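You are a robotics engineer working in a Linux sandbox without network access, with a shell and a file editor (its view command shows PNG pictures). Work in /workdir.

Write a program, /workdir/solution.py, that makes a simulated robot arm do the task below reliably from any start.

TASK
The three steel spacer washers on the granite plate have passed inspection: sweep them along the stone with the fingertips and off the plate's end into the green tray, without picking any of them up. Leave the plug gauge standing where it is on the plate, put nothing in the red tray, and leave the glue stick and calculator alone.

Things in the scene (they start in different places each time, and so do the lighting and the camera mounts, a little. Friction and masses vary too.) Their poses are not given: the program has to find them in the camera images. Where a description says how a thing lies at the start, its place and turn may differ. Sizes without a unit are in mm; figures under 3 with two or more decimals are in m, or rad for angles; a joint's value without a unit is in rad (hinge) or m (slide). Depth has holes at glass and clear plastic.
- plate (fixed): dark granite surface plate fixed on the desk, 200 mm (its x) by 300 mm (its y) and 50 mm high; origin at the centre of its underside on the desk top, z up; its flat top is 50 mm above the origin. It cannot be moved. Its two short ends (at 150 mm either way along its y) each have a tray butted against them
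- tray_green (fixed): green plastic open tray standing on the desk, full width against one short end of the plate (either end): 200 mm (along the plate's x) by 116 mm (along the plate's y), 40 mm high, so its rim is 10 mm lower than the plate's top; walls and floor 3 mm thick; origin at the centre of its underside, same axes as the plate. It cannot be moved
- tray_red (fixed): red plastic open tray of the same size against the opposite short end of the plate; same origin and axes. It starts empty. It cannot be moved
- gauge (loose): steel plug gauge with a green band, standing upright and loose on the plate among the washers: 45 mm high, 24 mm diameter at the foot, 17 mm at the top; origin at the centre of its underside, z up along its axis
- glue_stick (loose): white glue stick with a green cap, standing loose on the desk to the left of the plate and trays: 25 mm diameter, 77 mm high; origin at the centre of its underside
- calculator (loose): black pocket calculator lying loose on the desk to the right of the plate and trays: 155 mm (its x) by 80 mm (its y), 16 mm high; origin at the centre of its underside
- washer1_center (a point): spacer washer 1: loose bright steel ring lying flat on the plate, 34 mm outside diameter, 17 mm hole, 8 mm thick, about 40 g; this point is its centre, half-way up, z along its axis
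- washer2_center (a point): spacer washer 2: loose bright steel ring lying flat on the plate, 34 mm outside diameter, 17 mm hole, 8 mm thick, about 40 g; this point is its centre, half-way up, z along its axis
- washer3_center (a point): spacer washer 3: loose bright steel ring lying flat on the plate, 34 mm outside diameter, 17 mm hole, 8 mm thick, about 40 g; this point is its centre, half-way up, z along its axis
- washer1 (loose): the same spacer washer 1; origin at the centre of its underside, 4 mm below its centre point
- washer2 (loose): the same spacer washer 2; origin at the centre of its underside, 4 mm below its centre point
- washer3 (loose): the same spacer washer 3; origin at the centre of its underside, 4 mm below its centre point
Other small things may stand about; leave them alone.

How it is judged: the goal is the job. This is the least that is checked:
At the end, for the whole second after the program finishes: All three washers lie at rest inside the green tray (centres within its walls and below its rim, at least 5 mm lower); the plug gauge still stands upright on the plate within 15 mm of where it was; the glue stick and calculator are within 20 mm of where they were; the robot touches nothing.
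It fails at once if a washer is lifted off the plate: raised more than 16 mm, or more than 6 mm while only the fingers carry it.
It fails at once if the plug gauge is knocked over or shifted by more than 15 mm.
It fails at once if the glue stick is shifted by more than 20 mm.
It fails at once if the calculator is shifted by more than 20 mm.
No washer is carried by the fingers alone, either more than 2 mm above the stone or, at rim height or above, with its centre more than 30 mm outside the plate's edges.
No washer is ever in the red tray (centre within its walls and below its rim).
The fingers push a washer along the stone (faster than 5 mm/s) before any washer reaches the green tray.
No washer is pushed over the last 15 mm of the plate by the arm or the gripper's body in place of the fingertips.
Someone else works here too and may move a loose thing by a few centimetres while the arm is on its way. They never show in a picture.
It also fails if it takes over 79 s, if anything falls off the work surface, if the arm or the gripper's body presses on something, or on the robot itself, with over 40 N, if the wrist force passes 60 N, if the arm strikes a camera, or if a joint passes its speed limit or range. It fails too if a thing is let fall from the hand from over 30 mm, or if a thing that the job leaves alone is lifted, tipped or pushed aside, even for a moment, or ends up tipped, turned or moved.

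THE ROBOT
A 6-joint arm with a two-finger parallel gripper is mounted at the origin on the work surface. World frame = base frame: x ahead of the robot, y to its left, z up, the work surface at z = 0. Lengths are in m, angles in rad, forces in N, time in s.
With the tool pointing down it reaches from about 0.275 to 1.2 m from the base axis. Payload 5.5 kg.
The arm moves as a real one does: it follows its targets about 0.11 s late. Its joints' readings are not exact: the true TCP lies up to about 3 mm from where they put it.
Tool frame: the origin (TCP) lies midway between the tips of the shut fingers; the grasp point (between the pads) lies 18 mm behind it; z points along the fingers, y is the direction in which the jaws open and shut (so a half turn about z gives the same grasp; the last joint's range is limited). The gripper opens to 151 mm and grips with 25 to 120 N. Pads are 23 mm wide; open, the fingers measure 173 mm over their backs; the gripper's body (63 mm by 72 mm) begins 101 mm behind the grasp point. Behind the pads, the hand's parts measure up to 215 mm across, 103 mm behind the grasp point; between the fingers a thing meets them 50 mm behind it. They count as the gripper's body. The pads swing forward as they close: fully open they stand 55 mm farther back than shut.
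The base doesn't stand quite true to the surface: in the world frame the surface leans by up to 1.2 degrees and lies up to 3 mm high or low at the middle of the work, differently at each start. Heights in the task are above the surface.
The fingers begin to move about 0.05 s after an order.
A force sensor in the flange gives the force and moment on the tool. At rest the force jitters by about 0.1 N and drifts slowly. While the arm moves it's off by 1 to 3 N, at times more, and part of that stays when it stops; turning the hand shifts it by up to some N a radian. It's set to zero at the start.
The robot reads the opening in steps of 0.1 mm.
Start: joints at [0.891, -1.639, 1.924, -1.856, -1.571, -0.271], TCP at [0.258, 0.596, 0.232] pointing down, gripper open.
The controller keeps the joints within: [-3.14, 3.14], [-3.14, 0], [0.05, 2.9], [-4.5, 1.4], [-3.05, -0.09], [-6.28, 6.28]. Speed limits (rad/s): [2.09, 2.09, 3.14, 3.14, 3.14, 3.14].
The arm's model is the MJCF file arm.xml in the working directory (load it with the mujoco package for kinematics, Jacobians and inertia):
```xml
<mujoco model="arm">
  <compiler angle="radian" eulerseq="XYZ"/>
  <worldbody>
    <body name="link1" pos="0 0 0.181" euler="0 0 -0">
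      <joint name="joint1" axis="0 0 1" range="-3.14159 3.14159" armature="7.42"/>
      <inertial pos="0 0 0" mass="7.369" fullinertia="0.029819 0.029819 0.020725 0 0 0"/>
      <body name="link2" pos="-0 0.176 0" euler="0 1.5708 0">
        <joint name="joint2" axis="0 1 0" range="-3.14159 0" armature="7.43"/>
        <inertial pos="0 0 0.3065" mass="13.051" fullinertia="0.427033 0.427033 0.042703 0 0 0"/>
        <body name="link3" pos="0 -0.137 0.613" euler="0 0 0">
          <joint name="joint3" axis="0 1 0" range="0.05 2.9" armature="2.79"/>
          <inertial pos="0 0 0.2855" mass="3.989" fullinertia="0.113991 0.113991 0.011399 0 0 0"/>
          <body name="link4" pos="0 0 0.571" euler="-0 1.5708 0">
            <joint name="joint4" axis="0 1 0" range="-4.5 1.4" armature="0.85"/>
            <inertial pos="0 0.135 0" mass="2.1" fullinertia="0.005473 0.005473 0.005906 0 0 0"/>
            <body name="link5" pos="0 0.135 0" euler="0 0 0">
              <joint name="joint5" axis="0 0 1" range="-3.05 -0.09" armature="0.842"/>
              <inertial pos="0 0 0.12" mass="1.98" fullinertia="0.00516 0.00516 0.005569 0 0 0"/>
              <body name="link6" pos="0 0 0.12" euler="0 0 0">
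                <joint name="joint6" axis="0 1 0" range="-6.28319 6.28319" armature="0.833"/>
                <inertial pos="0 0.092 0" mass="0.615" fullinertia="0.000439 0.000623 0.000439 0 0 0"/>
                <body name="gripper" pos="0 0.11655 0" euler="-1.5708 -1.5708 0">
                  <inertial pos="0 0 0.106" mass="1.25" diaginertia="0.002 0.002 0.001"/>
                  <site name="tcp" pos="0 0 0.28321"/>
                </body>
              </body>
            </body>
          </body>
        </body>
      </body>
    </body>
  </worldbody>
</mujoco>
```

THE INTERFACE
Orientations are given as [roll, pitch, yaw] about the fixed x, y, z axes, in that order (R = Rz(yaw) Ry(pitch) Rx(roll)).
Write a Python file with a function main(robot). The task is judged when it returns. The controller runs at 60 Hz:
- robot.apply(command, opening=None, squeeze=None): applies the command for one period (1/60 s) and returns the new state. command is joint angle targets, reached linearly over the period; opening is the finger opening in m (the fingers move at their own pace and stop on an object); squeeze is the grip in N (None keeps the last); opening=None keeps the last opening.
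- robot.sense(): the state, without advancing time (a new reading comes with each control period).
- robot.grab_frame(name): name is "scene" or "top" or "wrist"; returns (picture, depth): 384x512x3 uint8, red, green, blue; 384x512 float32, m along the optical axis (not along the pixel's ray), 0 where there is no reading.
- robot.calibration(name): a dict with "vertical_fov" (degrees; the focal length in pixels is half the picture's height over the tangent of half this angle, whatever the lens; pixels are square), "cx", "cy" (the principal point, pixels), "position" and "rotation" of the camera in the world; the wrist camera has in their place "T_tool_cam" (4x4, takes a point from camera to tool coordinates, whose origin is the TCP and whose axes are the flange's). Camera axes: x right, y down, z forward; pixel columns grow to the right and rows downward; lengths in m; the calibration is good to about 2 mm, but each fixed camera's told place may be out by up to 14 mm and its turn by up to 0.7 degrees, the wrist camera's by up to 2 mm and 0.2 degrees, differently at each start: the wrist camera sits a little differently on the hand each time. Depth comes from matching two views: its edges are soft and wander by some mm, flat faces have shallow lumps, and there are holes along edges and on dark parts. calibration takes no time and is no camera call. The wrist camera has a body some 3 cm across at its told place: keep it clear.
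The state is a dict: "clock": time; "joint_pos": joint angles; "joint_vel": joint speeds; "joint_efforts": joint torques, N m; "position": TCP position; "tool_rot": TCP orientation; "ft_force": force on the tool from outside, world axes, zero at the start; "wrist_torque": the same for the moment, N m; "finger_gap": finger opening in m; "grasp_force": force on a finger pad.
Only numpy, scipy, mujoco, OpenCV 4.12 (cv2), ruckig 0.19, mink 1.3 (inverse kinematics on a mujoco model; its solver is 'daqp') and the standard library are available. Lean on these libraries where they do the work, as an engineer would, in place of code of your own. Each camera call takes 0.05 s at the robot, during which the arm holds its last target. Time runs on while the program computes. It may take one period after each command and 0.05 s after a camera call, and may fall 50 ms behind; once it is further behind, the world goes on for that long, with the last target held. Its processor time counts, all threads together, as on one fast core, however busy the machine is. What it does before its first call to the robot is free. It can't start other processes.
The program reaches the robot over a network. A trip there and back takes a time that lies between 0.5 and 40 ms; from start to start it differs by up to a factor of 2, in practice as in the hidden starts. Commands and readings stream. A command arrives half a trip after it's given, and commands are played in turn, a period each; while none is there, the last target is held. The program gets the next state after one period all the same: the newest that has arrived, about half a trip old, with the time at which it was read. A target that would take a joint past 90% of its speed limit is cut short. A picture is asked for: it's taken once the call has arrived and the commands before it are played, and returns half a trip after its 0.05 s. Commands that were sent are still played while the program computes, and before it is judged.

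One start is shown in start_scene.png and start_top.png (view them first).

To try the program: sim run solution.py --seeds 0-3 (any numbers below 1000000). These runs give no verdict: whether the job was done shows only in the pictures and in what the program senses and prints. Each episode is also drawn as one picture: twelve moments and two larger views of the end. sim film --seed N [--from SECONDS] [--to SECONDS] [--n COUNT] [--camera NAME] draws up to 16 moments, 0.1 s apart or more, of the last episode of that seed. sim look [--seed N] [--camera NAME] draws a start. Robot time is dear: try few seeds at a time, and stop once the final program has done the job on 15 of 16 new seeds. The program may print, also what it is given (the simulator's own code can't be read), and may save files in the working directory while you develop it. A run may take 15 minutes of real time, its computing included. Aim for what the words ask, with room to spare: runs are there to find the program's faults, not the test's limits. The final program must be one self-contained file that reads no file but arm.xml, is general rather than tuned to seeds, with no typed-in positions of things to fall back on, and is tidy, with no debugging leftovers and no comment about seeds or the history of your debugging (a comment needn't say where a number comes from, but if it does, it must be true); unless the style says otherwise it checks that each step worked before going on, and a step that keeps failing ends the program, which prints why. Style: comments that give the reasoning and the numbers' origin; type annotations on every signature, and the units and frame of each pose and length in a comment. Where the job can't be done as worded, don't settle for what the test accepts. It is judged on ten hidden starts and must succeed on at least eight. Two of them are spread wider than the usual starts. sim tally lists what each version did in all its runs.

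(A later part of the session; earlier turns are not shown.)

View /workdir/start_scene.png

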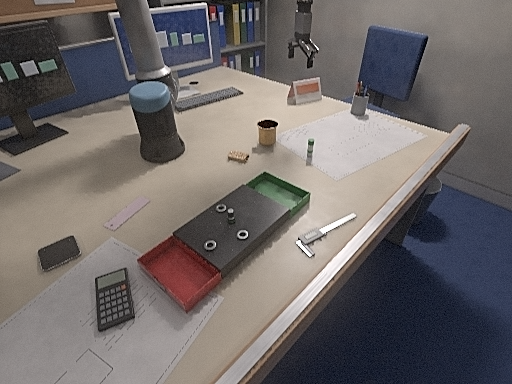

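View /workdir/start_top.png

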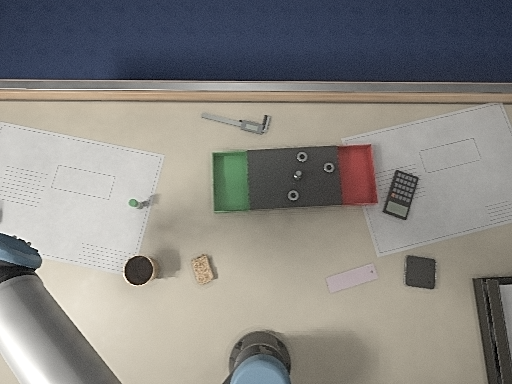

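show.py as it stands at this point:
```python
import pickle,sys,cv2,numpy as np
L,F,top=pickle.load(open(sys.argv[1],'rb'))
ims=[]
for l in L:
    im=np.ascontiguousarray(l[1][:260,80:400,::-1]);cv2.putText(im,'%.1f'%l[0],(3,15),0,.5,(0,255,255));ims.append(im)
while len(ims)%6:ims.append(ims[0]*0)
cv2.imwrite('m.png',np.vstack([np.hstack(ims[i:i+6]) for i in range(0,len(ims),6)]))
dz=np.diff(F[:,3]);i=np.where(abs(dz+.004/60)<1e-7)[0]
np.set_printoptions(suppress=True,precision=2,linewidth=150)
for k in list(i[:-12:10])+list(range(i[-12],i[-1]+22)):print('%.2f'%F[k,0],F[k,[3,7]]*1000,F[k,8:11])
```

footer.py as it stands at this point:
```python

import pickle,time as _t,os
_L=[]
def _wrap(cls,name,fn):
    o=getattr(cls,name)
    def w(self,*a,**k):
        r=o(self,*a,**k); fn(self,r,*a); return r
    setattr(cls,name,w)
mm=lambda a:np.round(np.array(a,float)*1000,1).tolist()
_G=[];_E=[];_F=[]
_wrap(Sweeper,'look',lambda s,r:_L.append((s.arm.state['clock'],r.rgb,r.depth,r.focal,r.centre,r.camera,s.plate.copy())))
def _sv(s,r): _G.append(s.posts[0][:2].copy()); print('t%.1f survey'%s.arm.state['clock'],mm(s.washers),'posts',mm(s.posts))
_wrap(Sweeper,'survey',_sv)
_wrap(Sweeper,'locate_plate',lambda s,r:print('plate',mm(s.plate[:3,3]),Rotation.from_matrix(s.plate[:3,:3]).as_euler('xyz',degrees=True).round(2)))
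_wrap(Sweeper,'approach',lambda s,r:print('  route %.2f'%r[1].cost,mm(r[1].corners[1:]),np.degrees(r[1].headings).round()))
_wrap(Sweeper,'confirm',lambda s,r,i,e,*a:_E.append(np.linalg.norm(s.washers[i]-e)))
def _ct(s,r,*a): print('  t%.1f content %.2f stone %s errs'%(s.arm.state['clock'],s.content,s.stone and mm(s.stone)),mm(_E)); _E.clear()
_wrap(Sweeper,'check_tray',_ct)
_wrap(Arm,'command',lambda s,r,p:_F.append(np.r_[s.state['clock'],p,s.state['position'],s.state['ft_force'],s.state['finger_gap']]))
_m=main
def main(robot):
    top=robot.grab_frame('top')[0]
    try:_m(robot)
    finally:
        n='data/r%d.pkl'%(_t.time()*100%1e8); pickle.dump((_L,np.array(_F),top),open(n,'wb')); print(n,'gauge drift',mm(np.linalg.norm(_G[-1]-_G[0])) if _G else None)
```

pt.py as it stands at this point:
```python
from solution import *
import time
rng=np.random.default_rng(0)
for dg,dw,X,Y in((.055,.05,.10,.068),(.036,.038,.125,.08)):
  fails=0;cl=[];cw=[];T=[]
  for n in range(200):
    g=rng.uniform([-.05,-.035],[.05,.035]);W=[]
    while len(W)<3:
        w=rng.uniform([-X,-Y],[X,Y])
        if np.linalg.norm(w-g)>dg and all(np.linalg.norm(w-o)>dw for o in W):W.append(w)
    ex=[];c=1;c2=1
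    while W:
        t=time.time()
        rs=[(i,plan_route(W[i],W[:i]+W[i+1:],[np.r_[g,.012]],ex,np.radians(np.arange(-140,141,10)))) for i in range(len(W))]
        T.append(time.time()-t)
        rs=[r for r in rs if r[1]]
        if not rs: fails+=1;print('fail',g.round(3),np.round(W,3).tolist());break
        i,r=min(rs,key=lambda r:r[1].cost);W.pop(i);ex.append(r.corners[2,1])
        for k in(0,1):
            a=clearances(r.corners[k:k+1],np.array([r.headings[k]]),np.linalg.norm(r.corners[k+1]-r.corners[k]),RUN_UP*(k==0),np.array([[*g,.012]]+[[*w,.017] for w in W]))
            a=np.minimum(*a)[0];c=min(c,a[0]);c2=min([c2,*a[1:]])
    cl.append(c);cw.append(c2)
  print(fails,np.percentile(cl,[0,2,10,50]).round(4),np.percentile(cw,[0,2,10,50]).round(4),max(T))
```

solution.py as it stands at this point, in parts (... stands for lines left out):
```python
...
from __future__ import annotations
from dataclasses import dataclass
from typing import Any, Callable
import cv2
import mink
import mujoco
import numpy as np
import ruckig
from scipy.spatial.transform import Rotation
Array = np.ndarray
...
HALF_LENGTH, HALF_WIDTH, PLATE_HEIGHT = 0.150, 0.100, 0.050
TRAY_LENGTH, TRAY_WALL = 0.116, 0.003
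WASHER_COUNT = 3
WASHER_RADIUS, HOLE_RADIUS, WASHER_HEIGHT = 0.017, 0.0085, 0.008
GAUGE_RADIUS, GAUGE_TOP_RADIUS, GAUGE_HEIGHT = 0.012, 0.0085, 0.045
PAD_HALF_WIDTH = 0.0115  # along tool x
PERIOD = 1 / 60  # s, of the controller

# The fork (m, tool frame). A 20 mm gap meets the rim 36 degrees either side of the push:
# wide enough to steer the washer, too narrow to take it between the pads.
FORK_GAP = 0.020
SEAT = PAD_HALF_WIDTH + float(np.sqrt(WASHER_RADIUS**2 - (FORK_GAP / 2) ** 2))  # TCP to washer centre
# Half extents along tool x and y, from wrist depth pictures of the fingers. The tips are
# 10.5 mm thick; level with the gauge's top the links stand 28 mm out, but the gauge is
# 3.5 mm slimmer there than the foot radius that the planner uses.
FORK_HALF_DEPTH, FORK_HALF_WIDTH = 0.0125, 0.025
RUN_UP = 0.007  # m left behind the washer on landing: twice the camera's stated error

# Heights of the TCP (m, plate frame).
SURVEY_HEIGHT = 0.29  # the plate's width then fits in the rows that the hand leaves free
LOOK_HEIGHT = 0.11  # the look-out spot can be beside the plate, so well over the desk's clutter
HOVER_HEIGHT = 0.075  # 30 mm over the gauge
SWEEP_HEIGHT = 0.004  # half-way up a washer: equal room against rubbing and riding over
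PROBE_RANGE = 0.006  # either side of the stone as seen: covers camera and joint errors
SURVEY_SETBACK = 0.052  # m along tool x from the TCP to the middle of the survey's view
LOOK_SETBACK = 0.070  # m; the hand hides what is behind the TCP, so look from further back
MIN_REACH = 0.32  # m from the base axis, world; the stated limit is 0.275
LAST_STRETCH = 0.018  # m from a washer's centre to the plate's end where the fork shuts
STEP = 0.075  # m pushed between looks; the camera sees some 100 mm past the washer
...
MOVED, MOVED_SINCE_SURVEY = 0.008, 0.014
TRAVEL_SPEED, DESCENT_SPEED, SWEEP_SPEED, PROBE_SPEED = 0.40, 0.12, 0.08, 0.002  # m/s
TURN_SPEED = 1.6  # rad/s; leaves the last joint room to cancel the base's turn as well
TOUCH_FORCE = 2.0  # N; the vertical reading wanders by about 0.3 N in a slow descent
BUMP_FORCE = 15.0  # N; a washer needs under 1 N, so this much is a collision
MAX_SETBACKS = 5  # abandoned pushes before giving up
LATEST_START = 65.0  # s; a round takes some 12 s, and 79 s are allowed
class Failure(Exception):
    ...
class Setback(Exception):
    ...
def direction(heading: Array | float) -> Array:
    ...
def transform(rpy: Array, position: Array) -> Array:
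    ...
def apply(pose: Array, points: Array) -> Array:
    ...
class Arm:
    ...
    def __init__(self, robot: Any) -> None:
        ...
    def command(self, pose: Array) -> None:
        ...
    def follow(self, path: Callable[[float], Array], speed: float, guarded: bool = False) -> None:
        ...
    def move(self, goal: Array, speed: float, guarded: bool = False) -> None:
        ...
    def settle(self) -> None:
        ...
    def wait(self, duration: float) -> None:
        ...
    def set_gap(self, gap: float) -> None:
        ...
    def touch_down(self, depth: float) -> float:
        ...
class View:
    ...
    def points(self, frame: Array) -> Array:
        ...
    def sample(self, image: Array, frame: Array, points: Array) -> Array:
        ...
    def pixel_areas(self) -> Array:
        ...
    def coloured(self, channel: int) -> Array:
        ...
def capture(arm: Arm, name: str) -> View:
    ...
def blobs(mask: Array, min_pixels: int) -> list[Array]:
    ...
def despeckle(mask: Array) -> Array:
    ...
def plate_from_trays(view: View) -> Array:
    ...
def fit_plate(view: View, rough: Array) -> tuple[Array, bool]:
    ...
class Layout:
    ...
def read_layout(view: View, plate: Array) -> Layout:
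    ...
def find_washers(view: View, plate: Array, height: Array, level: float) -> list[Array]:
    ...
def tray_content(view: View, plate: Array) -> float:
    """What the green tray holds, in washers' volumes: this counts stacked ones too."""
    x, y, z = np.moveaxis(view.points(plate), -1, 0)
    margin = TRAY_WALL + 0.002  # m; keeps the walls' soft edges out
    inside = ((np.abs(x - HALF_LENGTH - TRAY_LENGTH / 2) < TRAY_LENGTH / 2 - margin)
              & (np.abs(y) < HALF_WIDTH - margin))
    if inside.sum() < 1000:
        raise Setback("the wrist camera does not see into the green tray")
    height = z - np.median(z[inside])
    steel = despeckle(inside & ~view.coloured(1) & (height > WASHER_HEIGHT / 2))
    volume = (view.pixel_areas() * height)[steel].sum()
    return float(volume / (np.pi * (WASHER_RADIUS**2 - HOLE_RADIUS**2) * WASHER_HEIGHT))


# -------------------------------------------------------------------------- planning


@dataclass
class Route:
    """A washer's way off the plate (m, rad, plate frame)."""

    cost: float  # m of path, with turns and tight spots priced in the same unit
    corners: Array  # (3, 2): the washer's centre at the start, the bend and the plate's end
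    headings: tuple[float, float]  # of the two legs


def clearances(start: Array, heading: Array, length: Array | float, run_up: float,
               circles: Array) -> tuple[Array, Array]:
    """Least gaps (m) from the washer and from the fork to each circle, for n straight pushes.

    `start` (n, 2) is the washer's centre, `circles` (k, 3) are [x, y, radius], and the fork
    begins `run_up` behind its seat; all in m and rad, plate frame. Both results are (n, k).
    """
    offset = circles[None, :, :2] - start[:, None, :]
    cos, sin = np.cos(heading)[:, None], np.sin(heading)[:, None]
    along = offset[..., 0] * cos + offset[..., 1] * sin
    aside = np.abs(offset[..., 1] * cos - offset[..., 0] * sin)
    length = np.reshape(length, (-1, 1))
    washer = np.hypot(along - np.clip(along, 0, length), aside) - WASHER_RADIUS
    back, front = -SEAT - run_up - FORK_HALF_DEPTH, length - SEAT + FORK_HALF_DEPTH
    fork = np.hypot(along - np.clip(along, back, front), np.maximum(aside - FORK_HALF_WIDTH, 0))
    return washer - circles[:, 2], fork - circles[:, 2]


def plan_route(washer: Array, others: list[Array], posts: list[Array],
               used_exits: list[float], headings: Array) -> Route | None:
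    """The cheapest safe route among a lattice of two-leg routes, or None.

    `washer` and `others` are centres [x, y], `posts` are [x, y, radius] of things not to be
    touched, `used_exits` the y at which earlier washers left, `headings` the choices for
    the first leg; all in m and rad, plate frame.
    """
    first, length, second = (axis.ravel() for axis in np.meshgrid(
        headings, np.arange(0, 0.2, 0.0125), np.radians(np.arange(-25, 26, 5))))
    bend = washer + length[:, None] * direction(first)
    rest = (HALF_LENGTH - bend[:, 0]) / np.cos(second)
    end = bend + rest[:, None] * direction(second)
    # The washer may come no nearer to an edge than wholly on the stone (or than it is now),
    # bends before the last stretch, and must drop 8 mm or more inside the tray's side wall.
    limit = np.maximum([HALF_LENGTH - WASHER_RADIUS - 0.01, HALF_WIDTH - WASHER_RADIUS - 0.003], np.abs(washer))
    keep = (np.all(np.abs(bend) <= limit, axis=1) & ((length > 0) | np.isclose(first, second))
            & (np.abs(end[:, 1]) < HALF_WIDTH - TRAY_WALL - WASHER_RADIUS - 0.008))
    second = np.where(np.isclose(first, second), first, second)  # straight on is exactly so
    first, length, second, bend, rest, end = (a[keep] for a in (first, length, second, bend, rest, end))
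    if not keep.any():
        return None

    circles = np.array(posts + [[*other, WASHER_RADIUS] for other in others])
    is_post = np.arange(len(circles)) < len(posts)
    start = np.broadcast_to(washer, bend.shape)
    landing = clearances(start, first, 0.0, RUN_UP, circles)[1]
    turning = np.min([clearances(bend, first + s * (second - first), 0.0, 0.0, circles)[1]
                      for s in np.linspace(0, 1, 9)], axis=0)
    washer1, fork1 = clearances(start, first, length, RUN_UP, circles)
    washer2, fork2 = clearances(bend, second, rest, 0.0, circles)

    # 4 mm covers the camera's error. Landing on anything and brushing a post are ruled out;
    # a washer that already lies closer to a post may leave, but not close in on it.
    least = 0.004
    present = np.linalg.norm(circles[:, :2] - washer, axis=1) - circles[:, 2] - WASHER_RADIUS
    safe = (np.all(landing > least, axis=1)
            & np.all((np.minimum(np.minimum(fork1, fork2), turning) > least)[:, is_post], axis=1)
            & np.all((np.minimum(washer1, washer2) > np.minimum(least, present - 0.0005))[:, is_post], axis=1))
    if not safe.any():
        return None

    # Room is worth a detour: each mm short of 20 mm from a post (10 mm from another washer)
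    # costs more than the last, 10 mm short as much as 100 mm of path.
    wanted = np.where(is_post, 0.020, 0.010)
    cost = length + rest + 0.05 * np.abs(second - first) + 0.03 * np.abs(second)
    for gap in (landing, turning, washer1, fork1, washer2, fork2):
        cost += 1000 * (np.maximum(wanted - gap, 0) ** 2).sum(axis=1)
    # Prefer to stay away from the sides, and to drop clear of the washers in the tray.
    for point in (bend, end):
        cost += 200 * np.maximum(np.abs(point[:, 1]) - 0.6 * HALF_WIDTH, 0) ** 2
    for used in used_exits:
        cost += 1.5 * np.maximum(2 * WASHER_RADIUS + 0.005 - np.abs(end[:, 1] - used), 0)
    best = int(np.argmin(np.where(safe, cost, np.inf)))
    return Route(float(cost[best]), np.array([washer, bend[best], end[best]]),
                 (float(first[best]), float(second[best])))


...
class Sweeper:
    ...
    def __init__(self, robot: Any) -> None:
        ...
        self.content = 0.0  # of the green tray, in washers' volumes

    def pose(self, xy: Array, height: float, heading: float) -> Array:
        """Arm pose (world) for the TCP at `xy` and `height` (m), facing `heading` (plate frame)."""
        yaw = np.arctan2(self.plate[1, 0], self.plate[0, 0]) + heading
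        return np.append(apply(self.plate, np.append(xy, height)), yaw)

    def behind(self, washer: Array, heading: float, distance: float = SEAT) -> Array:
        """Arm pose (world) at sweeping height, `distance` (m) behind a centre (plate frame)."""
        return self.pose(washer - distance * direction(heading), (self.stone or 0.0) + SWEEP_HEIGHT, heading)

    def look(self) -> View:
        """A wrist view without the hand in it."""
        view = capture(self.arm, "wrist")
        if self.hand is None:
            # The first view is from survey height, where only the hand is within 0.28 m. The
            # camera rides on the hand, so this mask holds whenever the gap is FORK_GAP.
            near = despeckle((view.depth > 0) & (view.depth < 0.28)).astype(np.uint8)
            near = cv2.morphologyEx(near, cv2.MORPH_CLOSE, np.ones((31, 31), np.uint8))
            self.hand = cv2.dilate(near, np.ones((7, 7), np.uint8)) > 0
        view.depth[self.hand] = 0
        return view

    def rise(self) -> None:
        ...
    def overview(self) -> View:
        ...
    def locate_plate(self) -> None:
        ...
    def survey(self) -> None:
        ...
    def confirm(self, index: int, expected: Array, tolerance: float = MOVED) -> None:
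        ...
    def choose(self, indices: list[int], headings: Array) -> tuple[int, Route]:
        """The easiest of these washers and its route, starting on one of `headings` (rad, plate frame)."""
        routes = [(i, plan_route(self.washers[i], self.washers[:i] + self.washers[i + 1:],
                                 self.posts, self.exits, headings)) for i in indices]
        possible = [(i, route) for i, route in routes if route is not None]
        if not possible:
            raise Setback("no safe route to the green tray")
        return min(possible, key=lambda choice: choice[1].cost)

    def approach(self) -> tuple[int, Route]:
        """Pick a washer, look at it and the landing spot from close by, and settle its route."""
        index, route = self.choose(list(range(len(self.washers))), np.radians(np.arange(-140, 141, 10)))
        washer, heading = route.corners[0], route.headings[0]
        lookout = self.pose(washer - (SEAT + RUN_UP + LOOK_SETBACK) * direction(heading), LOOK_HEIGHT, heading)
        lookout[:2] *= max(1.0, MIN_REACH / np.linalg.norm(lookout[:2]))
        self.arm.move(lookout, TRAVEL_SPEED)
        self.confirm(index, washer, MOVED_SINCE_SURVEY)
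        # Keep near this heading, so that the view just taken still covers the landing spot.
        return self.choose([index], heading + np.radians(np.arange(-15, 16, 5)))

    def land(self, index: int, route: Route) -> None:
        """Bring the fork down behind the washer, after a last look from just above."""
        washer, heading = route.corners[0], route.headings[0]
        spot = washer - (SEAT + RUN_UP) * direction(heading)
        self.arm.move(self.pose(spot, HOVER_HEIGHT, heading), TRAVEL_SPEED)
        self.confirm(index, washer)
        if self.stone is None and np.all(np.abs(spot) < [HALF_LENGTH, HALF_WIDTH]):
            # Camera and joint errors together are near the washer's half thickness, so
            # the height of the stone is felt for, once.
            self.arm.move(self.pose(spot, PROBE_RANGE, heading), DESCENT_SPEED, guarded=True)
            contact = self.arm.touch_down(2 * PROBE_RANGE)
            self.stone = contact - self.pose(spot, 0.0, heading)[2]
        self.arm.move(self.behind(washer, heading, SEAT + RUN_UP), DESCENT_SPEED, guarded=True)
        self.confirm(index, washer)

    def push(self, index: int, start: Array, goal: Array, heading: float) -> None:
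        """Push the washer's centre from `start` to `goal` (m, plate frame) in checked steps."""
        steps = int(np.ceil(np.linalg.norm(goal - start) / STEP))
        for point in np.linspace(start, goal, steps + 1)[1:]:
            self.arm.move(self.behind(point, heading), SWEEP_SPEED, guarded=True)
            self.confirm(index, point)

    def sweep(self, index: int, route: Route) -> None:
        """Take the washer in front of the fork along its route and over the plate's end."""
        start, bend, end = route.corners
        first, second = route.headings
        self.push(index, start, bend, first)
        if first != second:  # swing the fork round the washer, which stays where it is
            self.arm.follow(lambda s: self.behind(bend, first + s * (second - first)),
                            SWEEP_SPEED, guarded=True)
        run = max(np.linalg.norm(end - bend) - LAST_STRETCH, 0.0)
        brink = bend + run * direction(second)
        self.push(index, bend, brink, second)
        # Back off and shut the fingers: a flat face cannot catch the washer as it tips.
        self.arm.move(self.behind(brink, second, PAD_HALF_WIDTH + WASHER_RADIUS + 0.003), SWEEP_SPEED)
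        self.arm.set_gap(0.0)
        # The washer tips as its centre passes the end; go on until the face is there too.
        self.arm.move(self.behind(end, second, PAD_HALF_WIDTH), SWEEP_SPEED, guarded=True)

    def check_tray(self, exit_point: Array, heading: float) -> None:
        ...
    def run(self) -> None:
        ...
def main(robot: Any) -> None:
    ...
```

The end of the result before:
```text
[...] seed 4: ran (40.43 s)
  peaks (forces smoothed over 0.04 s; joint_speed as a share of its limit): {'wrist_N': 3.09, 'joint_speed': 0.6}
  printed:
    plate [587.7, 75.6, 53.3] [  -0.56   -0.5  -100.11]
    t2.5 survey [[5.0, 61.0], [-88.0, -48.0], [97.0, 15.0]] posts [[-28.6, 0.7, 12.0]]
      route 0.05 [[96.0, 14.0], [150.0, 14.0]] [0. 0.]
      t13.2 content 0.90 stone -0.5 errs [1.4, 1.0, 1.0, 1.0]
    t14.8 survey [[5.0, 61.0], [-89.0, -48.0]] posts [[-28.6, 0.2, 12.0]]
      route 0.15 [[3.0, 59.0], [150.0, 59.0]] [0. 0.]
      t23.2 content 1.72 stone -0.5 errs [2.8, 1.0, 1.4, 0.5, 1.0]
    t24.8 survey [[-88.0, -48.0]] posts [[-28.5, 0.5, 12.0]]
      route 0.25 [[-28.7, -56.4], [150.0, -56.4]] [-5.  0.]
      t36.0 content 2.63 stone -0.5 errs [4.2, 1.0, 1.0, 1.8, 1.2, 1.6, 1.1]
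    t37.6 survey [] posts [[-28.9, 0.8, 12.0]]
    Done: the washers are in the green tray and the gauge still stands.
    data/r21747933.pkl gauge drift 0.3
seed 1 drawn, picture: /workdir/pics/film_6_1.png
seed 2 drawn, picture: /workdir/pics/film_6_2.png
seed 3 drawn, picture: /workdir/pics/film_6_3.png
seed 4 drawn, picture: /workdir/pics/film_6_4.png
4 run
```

```bash
cd /workdir; cat > ed.py <<'E'
s=open('solution.py').read()
def R(a,b,n=1):
    global s
    assert s.count(a)==n,(a,s.count(a))
    s=s.replace(a,b)
a=s.index("# The fork (m, tool frame)");b=s.index("RUN_UP =")
s=s[:a]+'''
@dataclass(frozen=True)
class Pusher:
    """The fingertips at one opening (m, tool frame)."""

    gap: float

    @property
    def seat(self) -> float:
        """Distance (m) along tool x from the TCP to the centre of a washer being pushed."""
        return PAD_HALF_WIDTH + float(np.sqrt(WASHER_RADIUS**2 - (self.gap / 2) ** 2))

    @property
    def half_width(self) -> float:
        """Room (m) needed either side along tool y, from wrist depth pictures of the fingers.

        Level with the gauge's top a finger is about 18 mm thick, but the gauge is 3.5 mm
        slimmer there than the foot radius that the planner uses.
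        """
        return self.gap / 2 + 0.015


# A 20 mm gap meets the rim 36 degrees either side of the push: wide enough to steer the
# washer, too narrow to take it between the pads. Shut fingers do not centre the washer,
# but they get through where it lies close to the gauge.
FORK, SHUT = Pusher(0.020), Pusher(0.0)
PUSHER_HALF_DEPTH = PAD_HALF_WIDTH + 0.001  # m along tool x; the links are a little wider
'''+s[b:]
s=s.replace("FORK_GAP","FORK.gap").replace("FORK_HALF_DEPTH","PUSHER_HALF_DEPTH").replace("FORK_HALF_WIDTH","pusher.half_width")
R("""  # of the two legs
""","""  # of the two legs
    pusher: Pusher
""")
R("""def clearances(start: Array,""","""def clearances(pusher: Pusher, start: Array,""")
R("-SEAT - run_up - PUSHER_HALF_DEPTH, length - SEAT +","-pusher.seat - run_up - PUSHER_HALF_DEPTH, length - pusher.seat +")
R("def plan_route(washer","def plan_route(pusher: Pusher, washer")
R("clearances(start, first","clearances(pusher, start, first",2)
R("clearances(bend, ","clearances(pusher, bend, ",2)
R("float(second[best])))","float(second[best])), pusher)")
R("""    best = int(""","""    if pusher is SHUT:
        cost += 0.5  # only worth it where the fork would be several times 10 mm short of room
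    best = int(""")
R("""    def behind(self, washer: Array, heading: float, distance: float = SEAT) -> Array:
        \"\"\"Arm pose (world) at sweeping height, `distance` (m) behind a centre (plate frame).\"\"\"
        return self.pose(washer - distance * direction(heading), (self.stone or 0.0) + SWEEP_HEIGHT, heading)
""","""    def behind(self, washer: Array, heading: float, distance: float) -> Array:
        \"\"\"Arm pose (world) at sweeping height, `distance` (m) behind a centre (plate frame).\"\"\"
        return self.pose(washer - distance * direction(heading), (self.stone or 0.0) + SWEEP_HEIGHT, heading)
""")
R("so this mask holds whenever the gap is FORK.gap.","so this mask holds for the fork and any narrower gap.")
R("""        routes = [(i, plan_route(self.washers[i], self.washers[:i] + self.washers[i + 1:],
                                 self.posts, self.exits, headings)) for i in indices]""",
"""        routes = [(i, plan_route(pusher, self.washers[i], self.washers[:i] + self.washers[i + 1:],
                                 self.posts, self.exits, headings))
                  for i in indices for pusher in (FORK, SHUT)]""")
R("(SEAT + RUN_UP + LOOK_SETBACK)","(FORK.seat + RUN_UP + LOOK_SETBACK)")
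R("""        spot = washer - (SEAT + RUN_UP) * direction(heading)
""","""        distance = route.pusher.seat + RUN_UP
        spot = washer - distance * direction(heading)
        self.arm.gap = route.pusher.gap
""")
R("self.behind(washer, heading, SEAT + RUN_UP)","self.behind(washer, heading, distance)")
R("""goal: Array, heading: float) -> None:
        \"\"\"Push the washer's centre from `start` to `goal` (m, plate frame) in checked steps.\"\"\"
        steps = int(np.ceil(np.linalg.norm(goal - start) / STEP))
""","""goal: Array, heading: float, pusher: Pusher) -> None:
        \"\"\"Push the washer's centre from `start` to `goal` (m, plate frame) in checked steps.\"\"\"
        step = STEP if pusher is FORK else STEP / 2  # a washer can drift along shut fingers
        steps = int(np.ceil(np.linalg.norm(goal - start) / step))
""")
R("self.behind(point, heading)","self.behind(point, heading, pusher.seat)")
R("bend, first)\n","bend, first, route.pusher)\n")
R("brink, second)\n","brink, second, route.pusher)\n")
R("first + s * (second - first)),\n","first + s * (second - first), route.pusher.seat),\n")
R("PAD_HALF_WIDTH + WASHER_RADIUS + 0.003","SHUT.seat + 0.003")
R("set_gap(0.0)","set_gap(SHUT.gap)")
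R("FORK.gap  # m, commanded","FORK.gap  # m, commanded")
open('solution.py','w').write(s)
f=open('footer.py').read()
f=f.replace("np.degrees(r[1].headings).round()","np.degrees(r[1].headings).round(),r[1].pusher.gap")
open('footer.py','w').write(f)
p=open('pt.py').read()
p=p.replace("plan_route(W","plan_route(P,W").replace("for i in range(len(W))]","for i in range(len(W)) for P in (FORK,SHUT)]").replace("clearances(r.c","clearances(r.pusher,r.c").replace("W.pop(i);","W.pop(i);ns+=r.pusher is SHUT;").replace("fails=0;","fails=0;ns=0;").replace("print(fails,","print(fails,ns,")
open('pt.py','w').write(p)
E
python3 ed.py; python3 pt.py
cat solution.py footer.py > dbg2.py; cat >> dbg2.py <<'E'
_p=plan_route
def plan_route(p,*a): return _p(p,*a) if p is SHUT else None
E
sim run dbg2.py --seeds 5-6
```

```text
0 0 [0.01   0.0112 0.0157 0.0185] [0.0031 0.0052 0.0074 0.0147] 0.09067249298095703
0 30 [0.0041 0.0045 0.0071 0.0169] [-0.0049 -0.0039  0.0021  0.0111] 0.08916187286376953
seed 5: ran (25.87 s)
  peaks (forces smoothed over 0.04 s; joint_speed as a share of its limit): {'wrist_N': 3.07, 'joint_speed': 0.51}
  printed:
    plate [456.8, 142.1, 53.0] [-4.000e-02 -7.300e-01  8.441e+01]
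    t2.3 survey [[43.0, -63.0], [-100.0, 13.0], [96.0, 59.0]] posts [[25.8, 3.9, 12.0]]
      route 0.55 [[100.0, 60.0], [150.0, 60.0]] [0. 0.] 0.0
    Starting again from a survey: something tall stands where nothing stood.
    t6.3 survey [[43.0, -63.0], [-100.0, 13.0], [96.0, 59.0]] posts [[24.9, 3.8, 12.0]]
      route 0.55 [[100.0, 60.0], [150.0, 60.0]] [0. 0.] 0.0
    Starting again from a survey: something tall stands where nothing stood.
    t10.2 survey [[43.0, -63.0], [96.0, 59.0], [-100.0, 13.0]] posts [[25.3, 4.0, 12.0]]
      route 0.55 [[100.0, 60.0], [150.0, 60.0]] [0. 0.] 0.0
    Starting again from a survey: something tall stands where nothing stood.
    t14.2 survey [[43.0, -63.0], [-100.0, 13.0], [96.0, 59.0]] posts [[25.7, 4.2, 12.0]]
      route 0.55 [[100.0, 60.0], [150.0, 60.0]] [0. 0.] 0.0
    Starting again from a survey: something tall stands where nothing stood.
    t18.2 survey [[43.0, -64.0], [-100.0, 13.0], [96.0, 59.0]] posts [[25.7, 4.2, 12.0]]
      route 0.55 [[100.0, 61.0], [150.0, 61.0]] [0. 0.] 0.0
    Starting again from a survey: something tall stands where nothing stood.
    t22.1 survey [[-100.0, 13.0], [43.0, -63.0], [95.0, 59.0]] posts [[25.5, 4.2, 12.0]]
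      route 0.55 [[100.0, 60.0], [150.0, 60.0]] [0. 0.] 0.0
    Stopped: too many setbacks, the last: something tall stands where nothing stood.
    data/r21766424.pkl gauge drift 0.4
seed 6: ran (26.34 s)
  peaks (forces smoothed over 0.04 s; joint_speed as a share of its limit): {'wrist_N': 3.08, 'joint_speed': 0.58}
  printed:
    plate [495.7, 40.2, 57.1] [8.200e-01 3.000e-02 8.635e+01]
    t2.6 survey [[-38.0, 44.0], [-30.0, -40.0], [-109.0, 39.0]] posts [[24.6, 5.6, 12.0]]
      route 0.68 [[-28.0, -43.0], [150.0, -43.0]] [0. 0.] 0.0
    Starting again from a survey: something tall stands where nothing stood.
    t6.6 survey [[-108.0, 40.0], [-30.0, -40.0], [-38.0, 44.0]] posts [[24.2, 5.3, 12.0]]
      route 0.68 [[-28.0, -43.0], [150.0, -43.0]] [0. 0.] 0.0
    Starting again from a survey: something tall stands where nothing stood.
    t10.6 survey [[-38.0, 44.0], [-108.0, 40.0], [-30.0, -40.0]] posts [[24.7, 5.6, 12.0]]
      route 0.68 [[-28.0, -43.0], [150.0, -43.0]] [0. 0.] 0.0
    Starting again from a survey: something tall stands where nothing stood.
    t14.6 survey [[-38.0, 44.0], [-109.0, 39.0], [-30.0, -40.0]] posts [[24.0, 5.8, 12.0]]
      route 0.68 [[-28.0, -43.0], [150.0, -43.0]] [0. 0.] 0.0
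    Starting again from a survey: something tall stands where nothing stood.
    t18.6 survey [[-38.0, 44.0], [-109.0, 39.0], [-30.0, -40.0]] posts [[24.3, 5.6, 12.0]]
      route 0.68 [[-28.0, -43.0], [150.0, -43.0]] [0. 0.] 0.0
    Starting again from a survey: something tall stands where nothing stood.
    t22.6 survey [[-38.0, 44.0], [-30.0, -40.0], [-109.0, 39.0]] posts [[24.2, 5.7, 12.0]]
      route 0.68 [[-28.0, -43.0], [150.0, -43.0]] [0. 0.] 0.0
    Stopped: too many setbacks, the last: something tall stands where nothing stood.
    data/r21766786.pkl gauge drift 0.5
seed 5 drawn, picture: /workdir/pics/film_8_5.png
seed 6 drawn, picture: /workdir/pics/film_8_6.png
2 run
```

```bash
cd /workdir; python3 - <<'E'
s=open('solution.py').read()
a="""            near = despeckle((view.depth > 0) & (view.depth < 0.28)).astype(np.uint8)
            near = cv2.morphologyEx(near, cv2.MORPH_CLOSE, np.ones((31, 31), np.uint8))
            self.hand = cv2.dilate(near, np.ones((7, 7), np.uint8)) > 0
"""
b="""            near = despeckle((view.depth > 0) & (view.depth < 0.28))
            between = (np.cumsum(near, axis=1) > 0) & (np.cumsum(near[:, ::-1], axis=1) > 0)[:, ::-1]
            self.hand = cv2.dilate(between.astype(np.uint8), np.ones((9, 9), np.uint8)) > 0
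"""
assert a in s
s=s.replace(a,b).replace("so this mask holds for the fork and any narrower gap.","so the mask, filled in between the fingers, holds for\n            # the fork and for any narrower gap.")
open('solution.py','w').write(s)
E
cat solution.py footer.py > dbg2.py; cat >> dbg2.py <<'E'
_p=plan_route
def plan_route(p,*a): return _p(p,*a) if p is SHUT else None
E
sim run dbg2.py --seeds 5-6
```

```text
seed 5: ran (41.73 s)
  peaks (forces smoothed over 0.04 s; joint_speed as a share of its limit): {'wrist_N': 3.07, 'joint_speed': 0.63}
  printed:
    plate [456.8, 142.1, 53.0] [-4.000e-02 -7.300e-01  8.441e+01]
    t2.3 survey [[43.0, -63.0], [-100.0, 13.0], [96.0, 59.0]] posts [[25.8, 3.9, 12.0]]
      route 0.55 [[100.0, 60.0], [150.0, 60.0]] [0. 0.] 0.0
      t12.3 content 0.84 stone 0.5 errs [4.1, 1.4, 1.4, 3.0]
    t13.9 survey [[43.0, -64.0], [-100.0, 13.0]] posts [[25.6, 4.2, 12.0]]
      route 0.61 [[97.8, -59.6], [150.0, -55.1]] [5. 5.] 0.0
      t22.2 content 4.78 stone 0.5 errs [5.0, 1.4, 2.2, 2.8, 2.7, 3.4]
    t23.8 survey [[-100.0, 13.0]] posts [[25.6, 3.7, 12.0]]
      route 0.80 [[21.5, 54.8], [150.0, 20.3]] [ 20. -15.] 0.0
      t37.5 content 2.58 stone 0.5 errs [4.1, 1.0, 1.4, 4.0, 4.0, 4.4, 3.9, 2.8, 3.2, 3.2, 3.5]
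    t38.9 survey [] posts [[25.5, 3.6, 12.0]]
    Done: the washers are in the green tray and the gauge still stands.
    data/r21778301.pkl gauge drift 0.4
seed 6: ran (50.7 s)
  peaks (forces smoothed over 0.04 s; joint_speed as a share of its limit): {'wrist_N': 3.52, 'joint_speed': 0.63}
  printed:
    plate [495.7, 40.2, 57.1] [8.200e-01 3.000e-02 8.635e+01]
    t2.6 survey [[-38.0, 44.0], [-30.0, -40.0], [-109.0, 39.0]] posts [[24.6, 5.6, 12.0]]
      route 0.68 [[-28.0, -43.0], [150.0, -43.0]] [0. 0.] 0.0
      t17.8 content 0.86 stone -2.6 errs [3.6, 1.4, 2.0, 3.2, 3.2, 3.2, 3.2, 3.2]
    t19.4 survey [[-38.0, 44.0], [-108.0, 39.0]] posts [[24.2, 5.4, 12.0]]
      route 0.73 [[-15.8, 59.1], [150.0, 59.1]] [40.  0.] 0.0
      t31.1 content 1.75 stone -2.6 errs [3.2, 1.0, 1.4, 2.1, 2.1, 2.1, 2.2, 2.2]
    t32.7 survey [[-109.0, 39.0]] posts [[24.1, 5.5, 12.0]]
      route 0.80 [[16.1, 58.7], [150.0, 22.8]] [ 10. -15.] 0.0
      t46.4 content 2.57 stone -2.6 errs [2.8, 1.4, 2.0, 2.9, 2.2, 1.8, 2.5, 2.1, 2.5, 2.3, 2.1]
    t47.8 survey [] posts [[24.8, 5.4, 12.0]]
    Done: the washers are in the green tray and the gauge still stands.
    data/r21780914.pkl gauge drift 0.3
seed 5 drawn, picture: /workdir/pics/film_10_5.png
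seed 6 drawn, picture: /workdir/pics/film_10_6.png
2 run
```

```bash
cd /workdir; python3 show.py data/r21778301.pkl >/dev/null
```

View /workdir/m.png

```text
Traceback (most recent call last):
  File "/workdir/show.py", line 10, in <module>
    for k in list(i[:-12:10])+list(range(i[-12],i[-1]+22)):print('%.2f'%F[k,0],F[k,[3,7]]*1000,F[k,8:11])
                                         ~^^^^^
IndexError: index -12 is out of bounds for axis 0 with size 0
```

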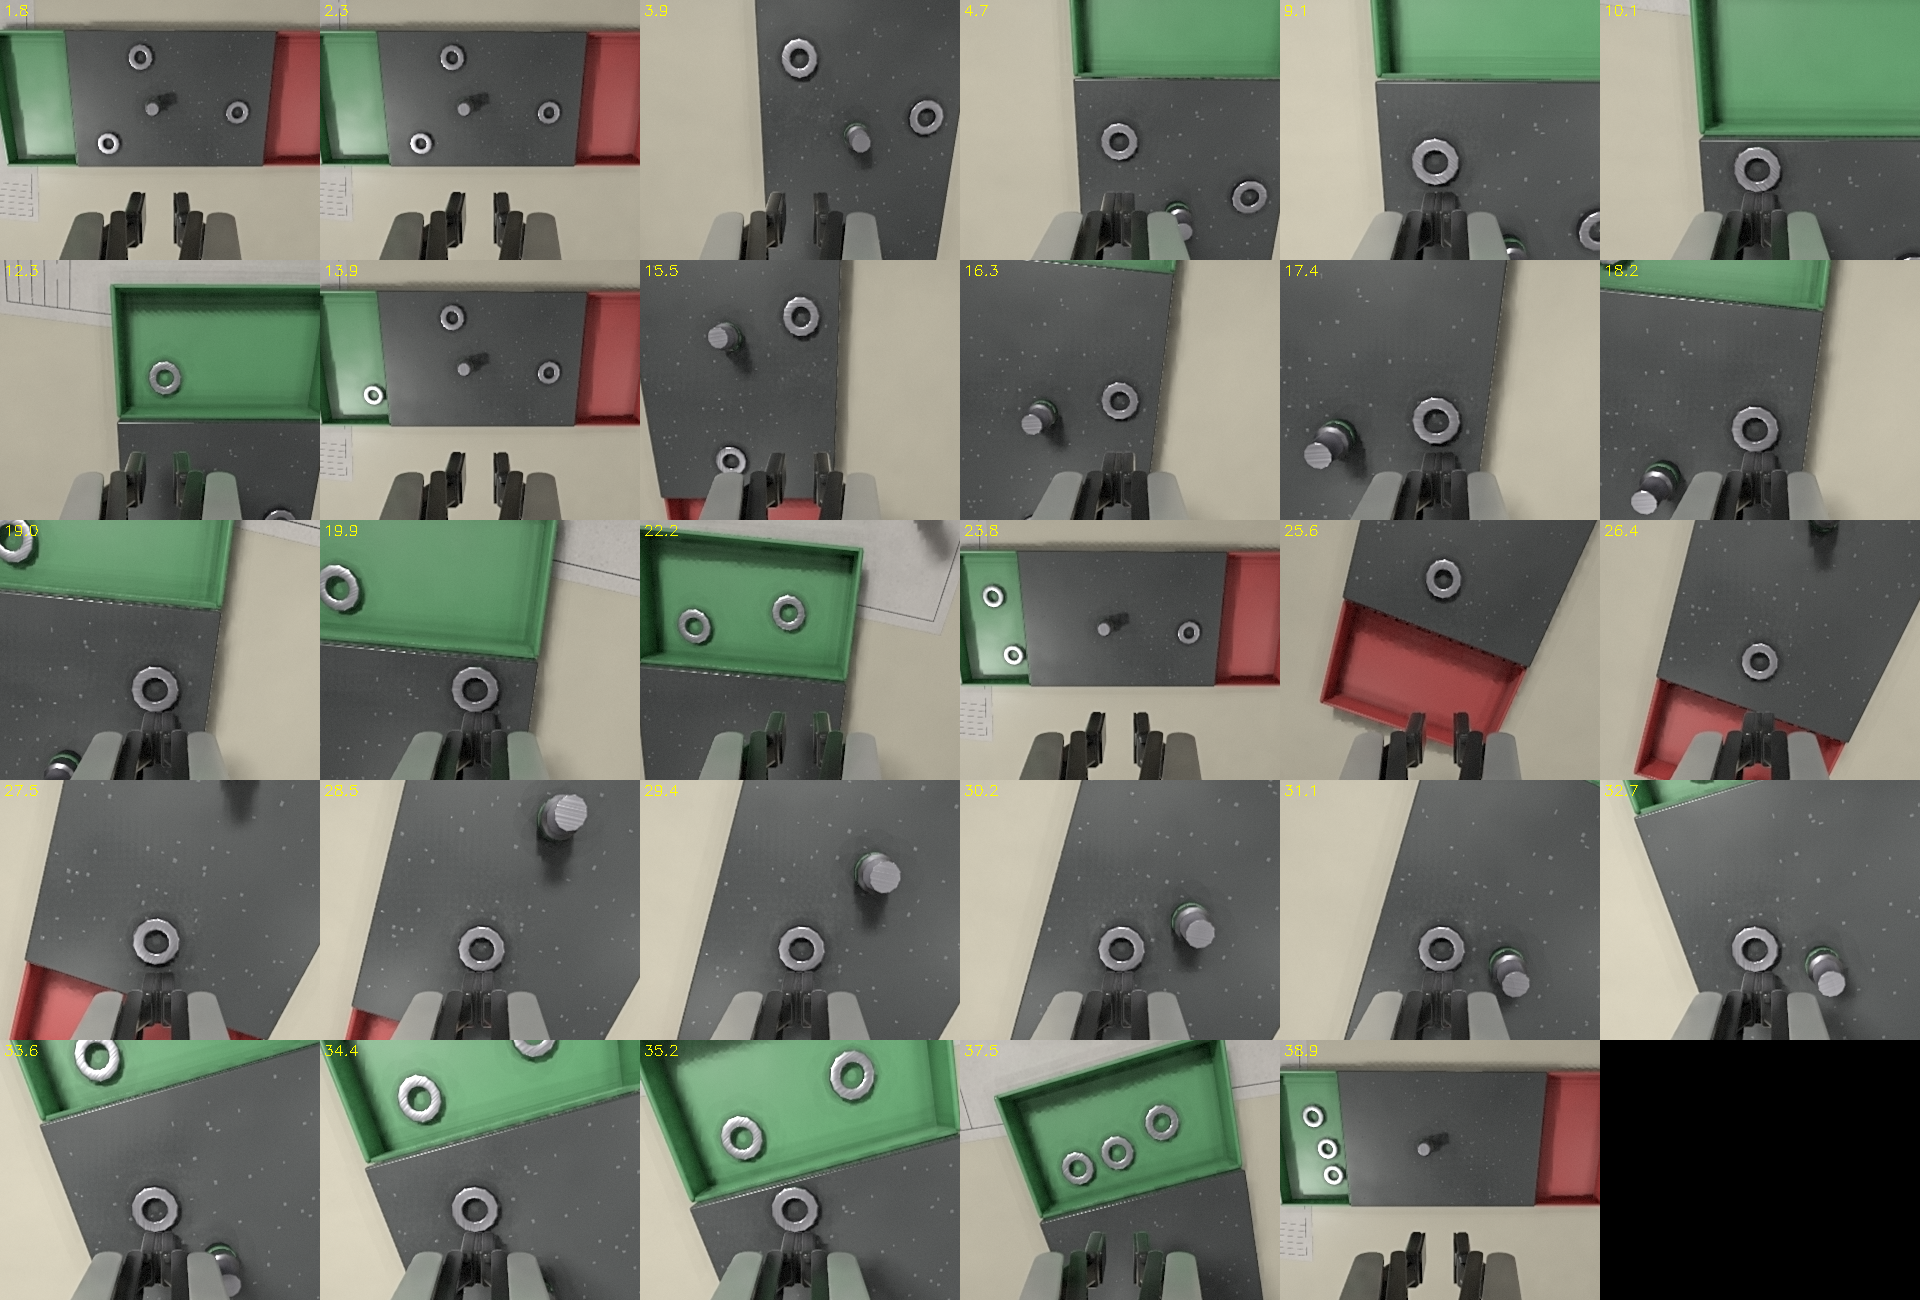

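```bash
cd /workdir; python3 - <<'E'
s=open('solution.py').read()
s=s.replace("""    margin = TRAY_WALL + 0.002  # m; keeps the walls' soft edges out
""","""    margin = TRAY_WALL + 0.003  # m; keeps the walls out despite the camera's error
""").replace("""    steel = despeckle(inside & ~view.coloured(1) & (height > WASHER_HEIGHT / 2))
""","""    # No washer on the floor reaches higher than its diameter; the rim and the stone's edge do.
    steel = despeckle(inside & ~view.coloured(1) & (height > WASHER_HEIGHT / 2) & (height < 2 * WASHER_RADIUS))
""")
open('solution.py','w').write(s)
E
cat > tc.py <<'E'
from solution import *
import pickle,glob
for f in sorted(glob.glob('data/r*')):
    L,F,_=pickle.load(open(f,'rb'));o=[]
    for l in L:
        k=np.argmin(abs(F[:,0]-l[0]));p=apply(np.linalg.inv(l[6]),F[k,1:4])
        if p[0]>.13 and .06<p[2]<.09:o.append(round(tray_content(View(*l[1:6]),l[6]),2))
    print(f,o)
E
python3 tc.py
cat solution.py footer.py > dbg2.py; cat >> dbg2.py <<'E'
_n=[0,0]
def _inj(s,r,*a):
    _n[0]+=1
    if _n[0]==5: raise Setback('INJECTED mid-push')
_wrap(Sweeper,'confirm',_inj)
def _inj2(s,r,*a):
    _n[1]+=1
    if _n[1]==2: raise Setback('INJECTED after drop')
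_wrap(Sweeper,'sweep',_inj2)
E
sim run dbg2.py --seeds 7
```

```text
data/r21723818.pkl [0.83, 1.74, 3.08]
data/r21747619.pkl [0.86, 1.75, 2.69]
data/r21747933.pkl [0.9, 1.72, 2.63]
data/r21747986.pkl [0.9, 1.7, 2.65]
data/r21750424.pkl [0.89, 1.74, 3.04]
data/r21766424.pkl []
data/r21766786.pkl []
data/r21778301.pkl [0.85, 1.78, 2.58]
data/r21780914.pkl [0.86, 1.77, 2.57]
seed 7: ran (50.53 s)
  peaks (forces smoothed over 0.04 s; joint_speed as a share of its limit): {'wrist_N': 3.08, 'joint_speed': 0.59}
  printed:
    plate [563.8, 141.3, 56.6] [  0.47   0.74 -97.04]
    t2.4 survey [[45.0, -17.0], [15.0, 50.0], [-27.0, -59.0]] posts [[-26.0, -0.1, 12.0]]
      route 0.14 [[53.6, -9.0], [150.0, 8.0]] [40. 10.] 0.02
    Starting again from a survey: INJECTED mid-push.
    t14.4 survey [[-27.0, -58.0], [15.0, 50.0], [93.0, -2.0]] posts [[-25.6, -0.5, 12.0]]
      route 0.06 [[92.0, -2.0], [150.0, -2.0]] [0. 0.] 0.02
      t21.3 content 0.90 stone -1.9 errs [1.0, 1.0, 1.0, 0.4, 0.1, 1.0, 1.0, 1.0, 1.0]
    t22.9 survey [[15.0, 50.0], [-28.0, -59.0]] posts [[-25.7, -0.5, 12.0]]
      route 0.15 [[36.6, 45.7], [150.0, 45.7]] [-10.   0.] 0.02
    Starting again from a survey: INJECTED after drop.
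      t35.1 content 1.77 stone -1.9 errs [3.0, 1.0, 1.0, 0.8, 1.0, 1.2]
    Starting again from a survey: a washer left the plate out of turn.
    t36.7 survey [[-27.0, -59.0]] posts [[-25.6, -0.2, 12.0]]
      route 0.18 [[22.0, -60.0], [150.0, -60.0]] [0. 0.] 0.02
      t46.1 content 2.64 stone -1.9 errs [1.4, 1.0, 1.0, 1.0, 1.0, 1.0]
    t47.7 survey [] posts [[-25.8, -0.3, 12.0]]
    Done: the washers are in the green tray and the gauge still stands.
    data/r21794156.pkl gauge drift 0.4
seed 7 drawn, picture: /workdir/pics/film_11_7.png
1 run
```

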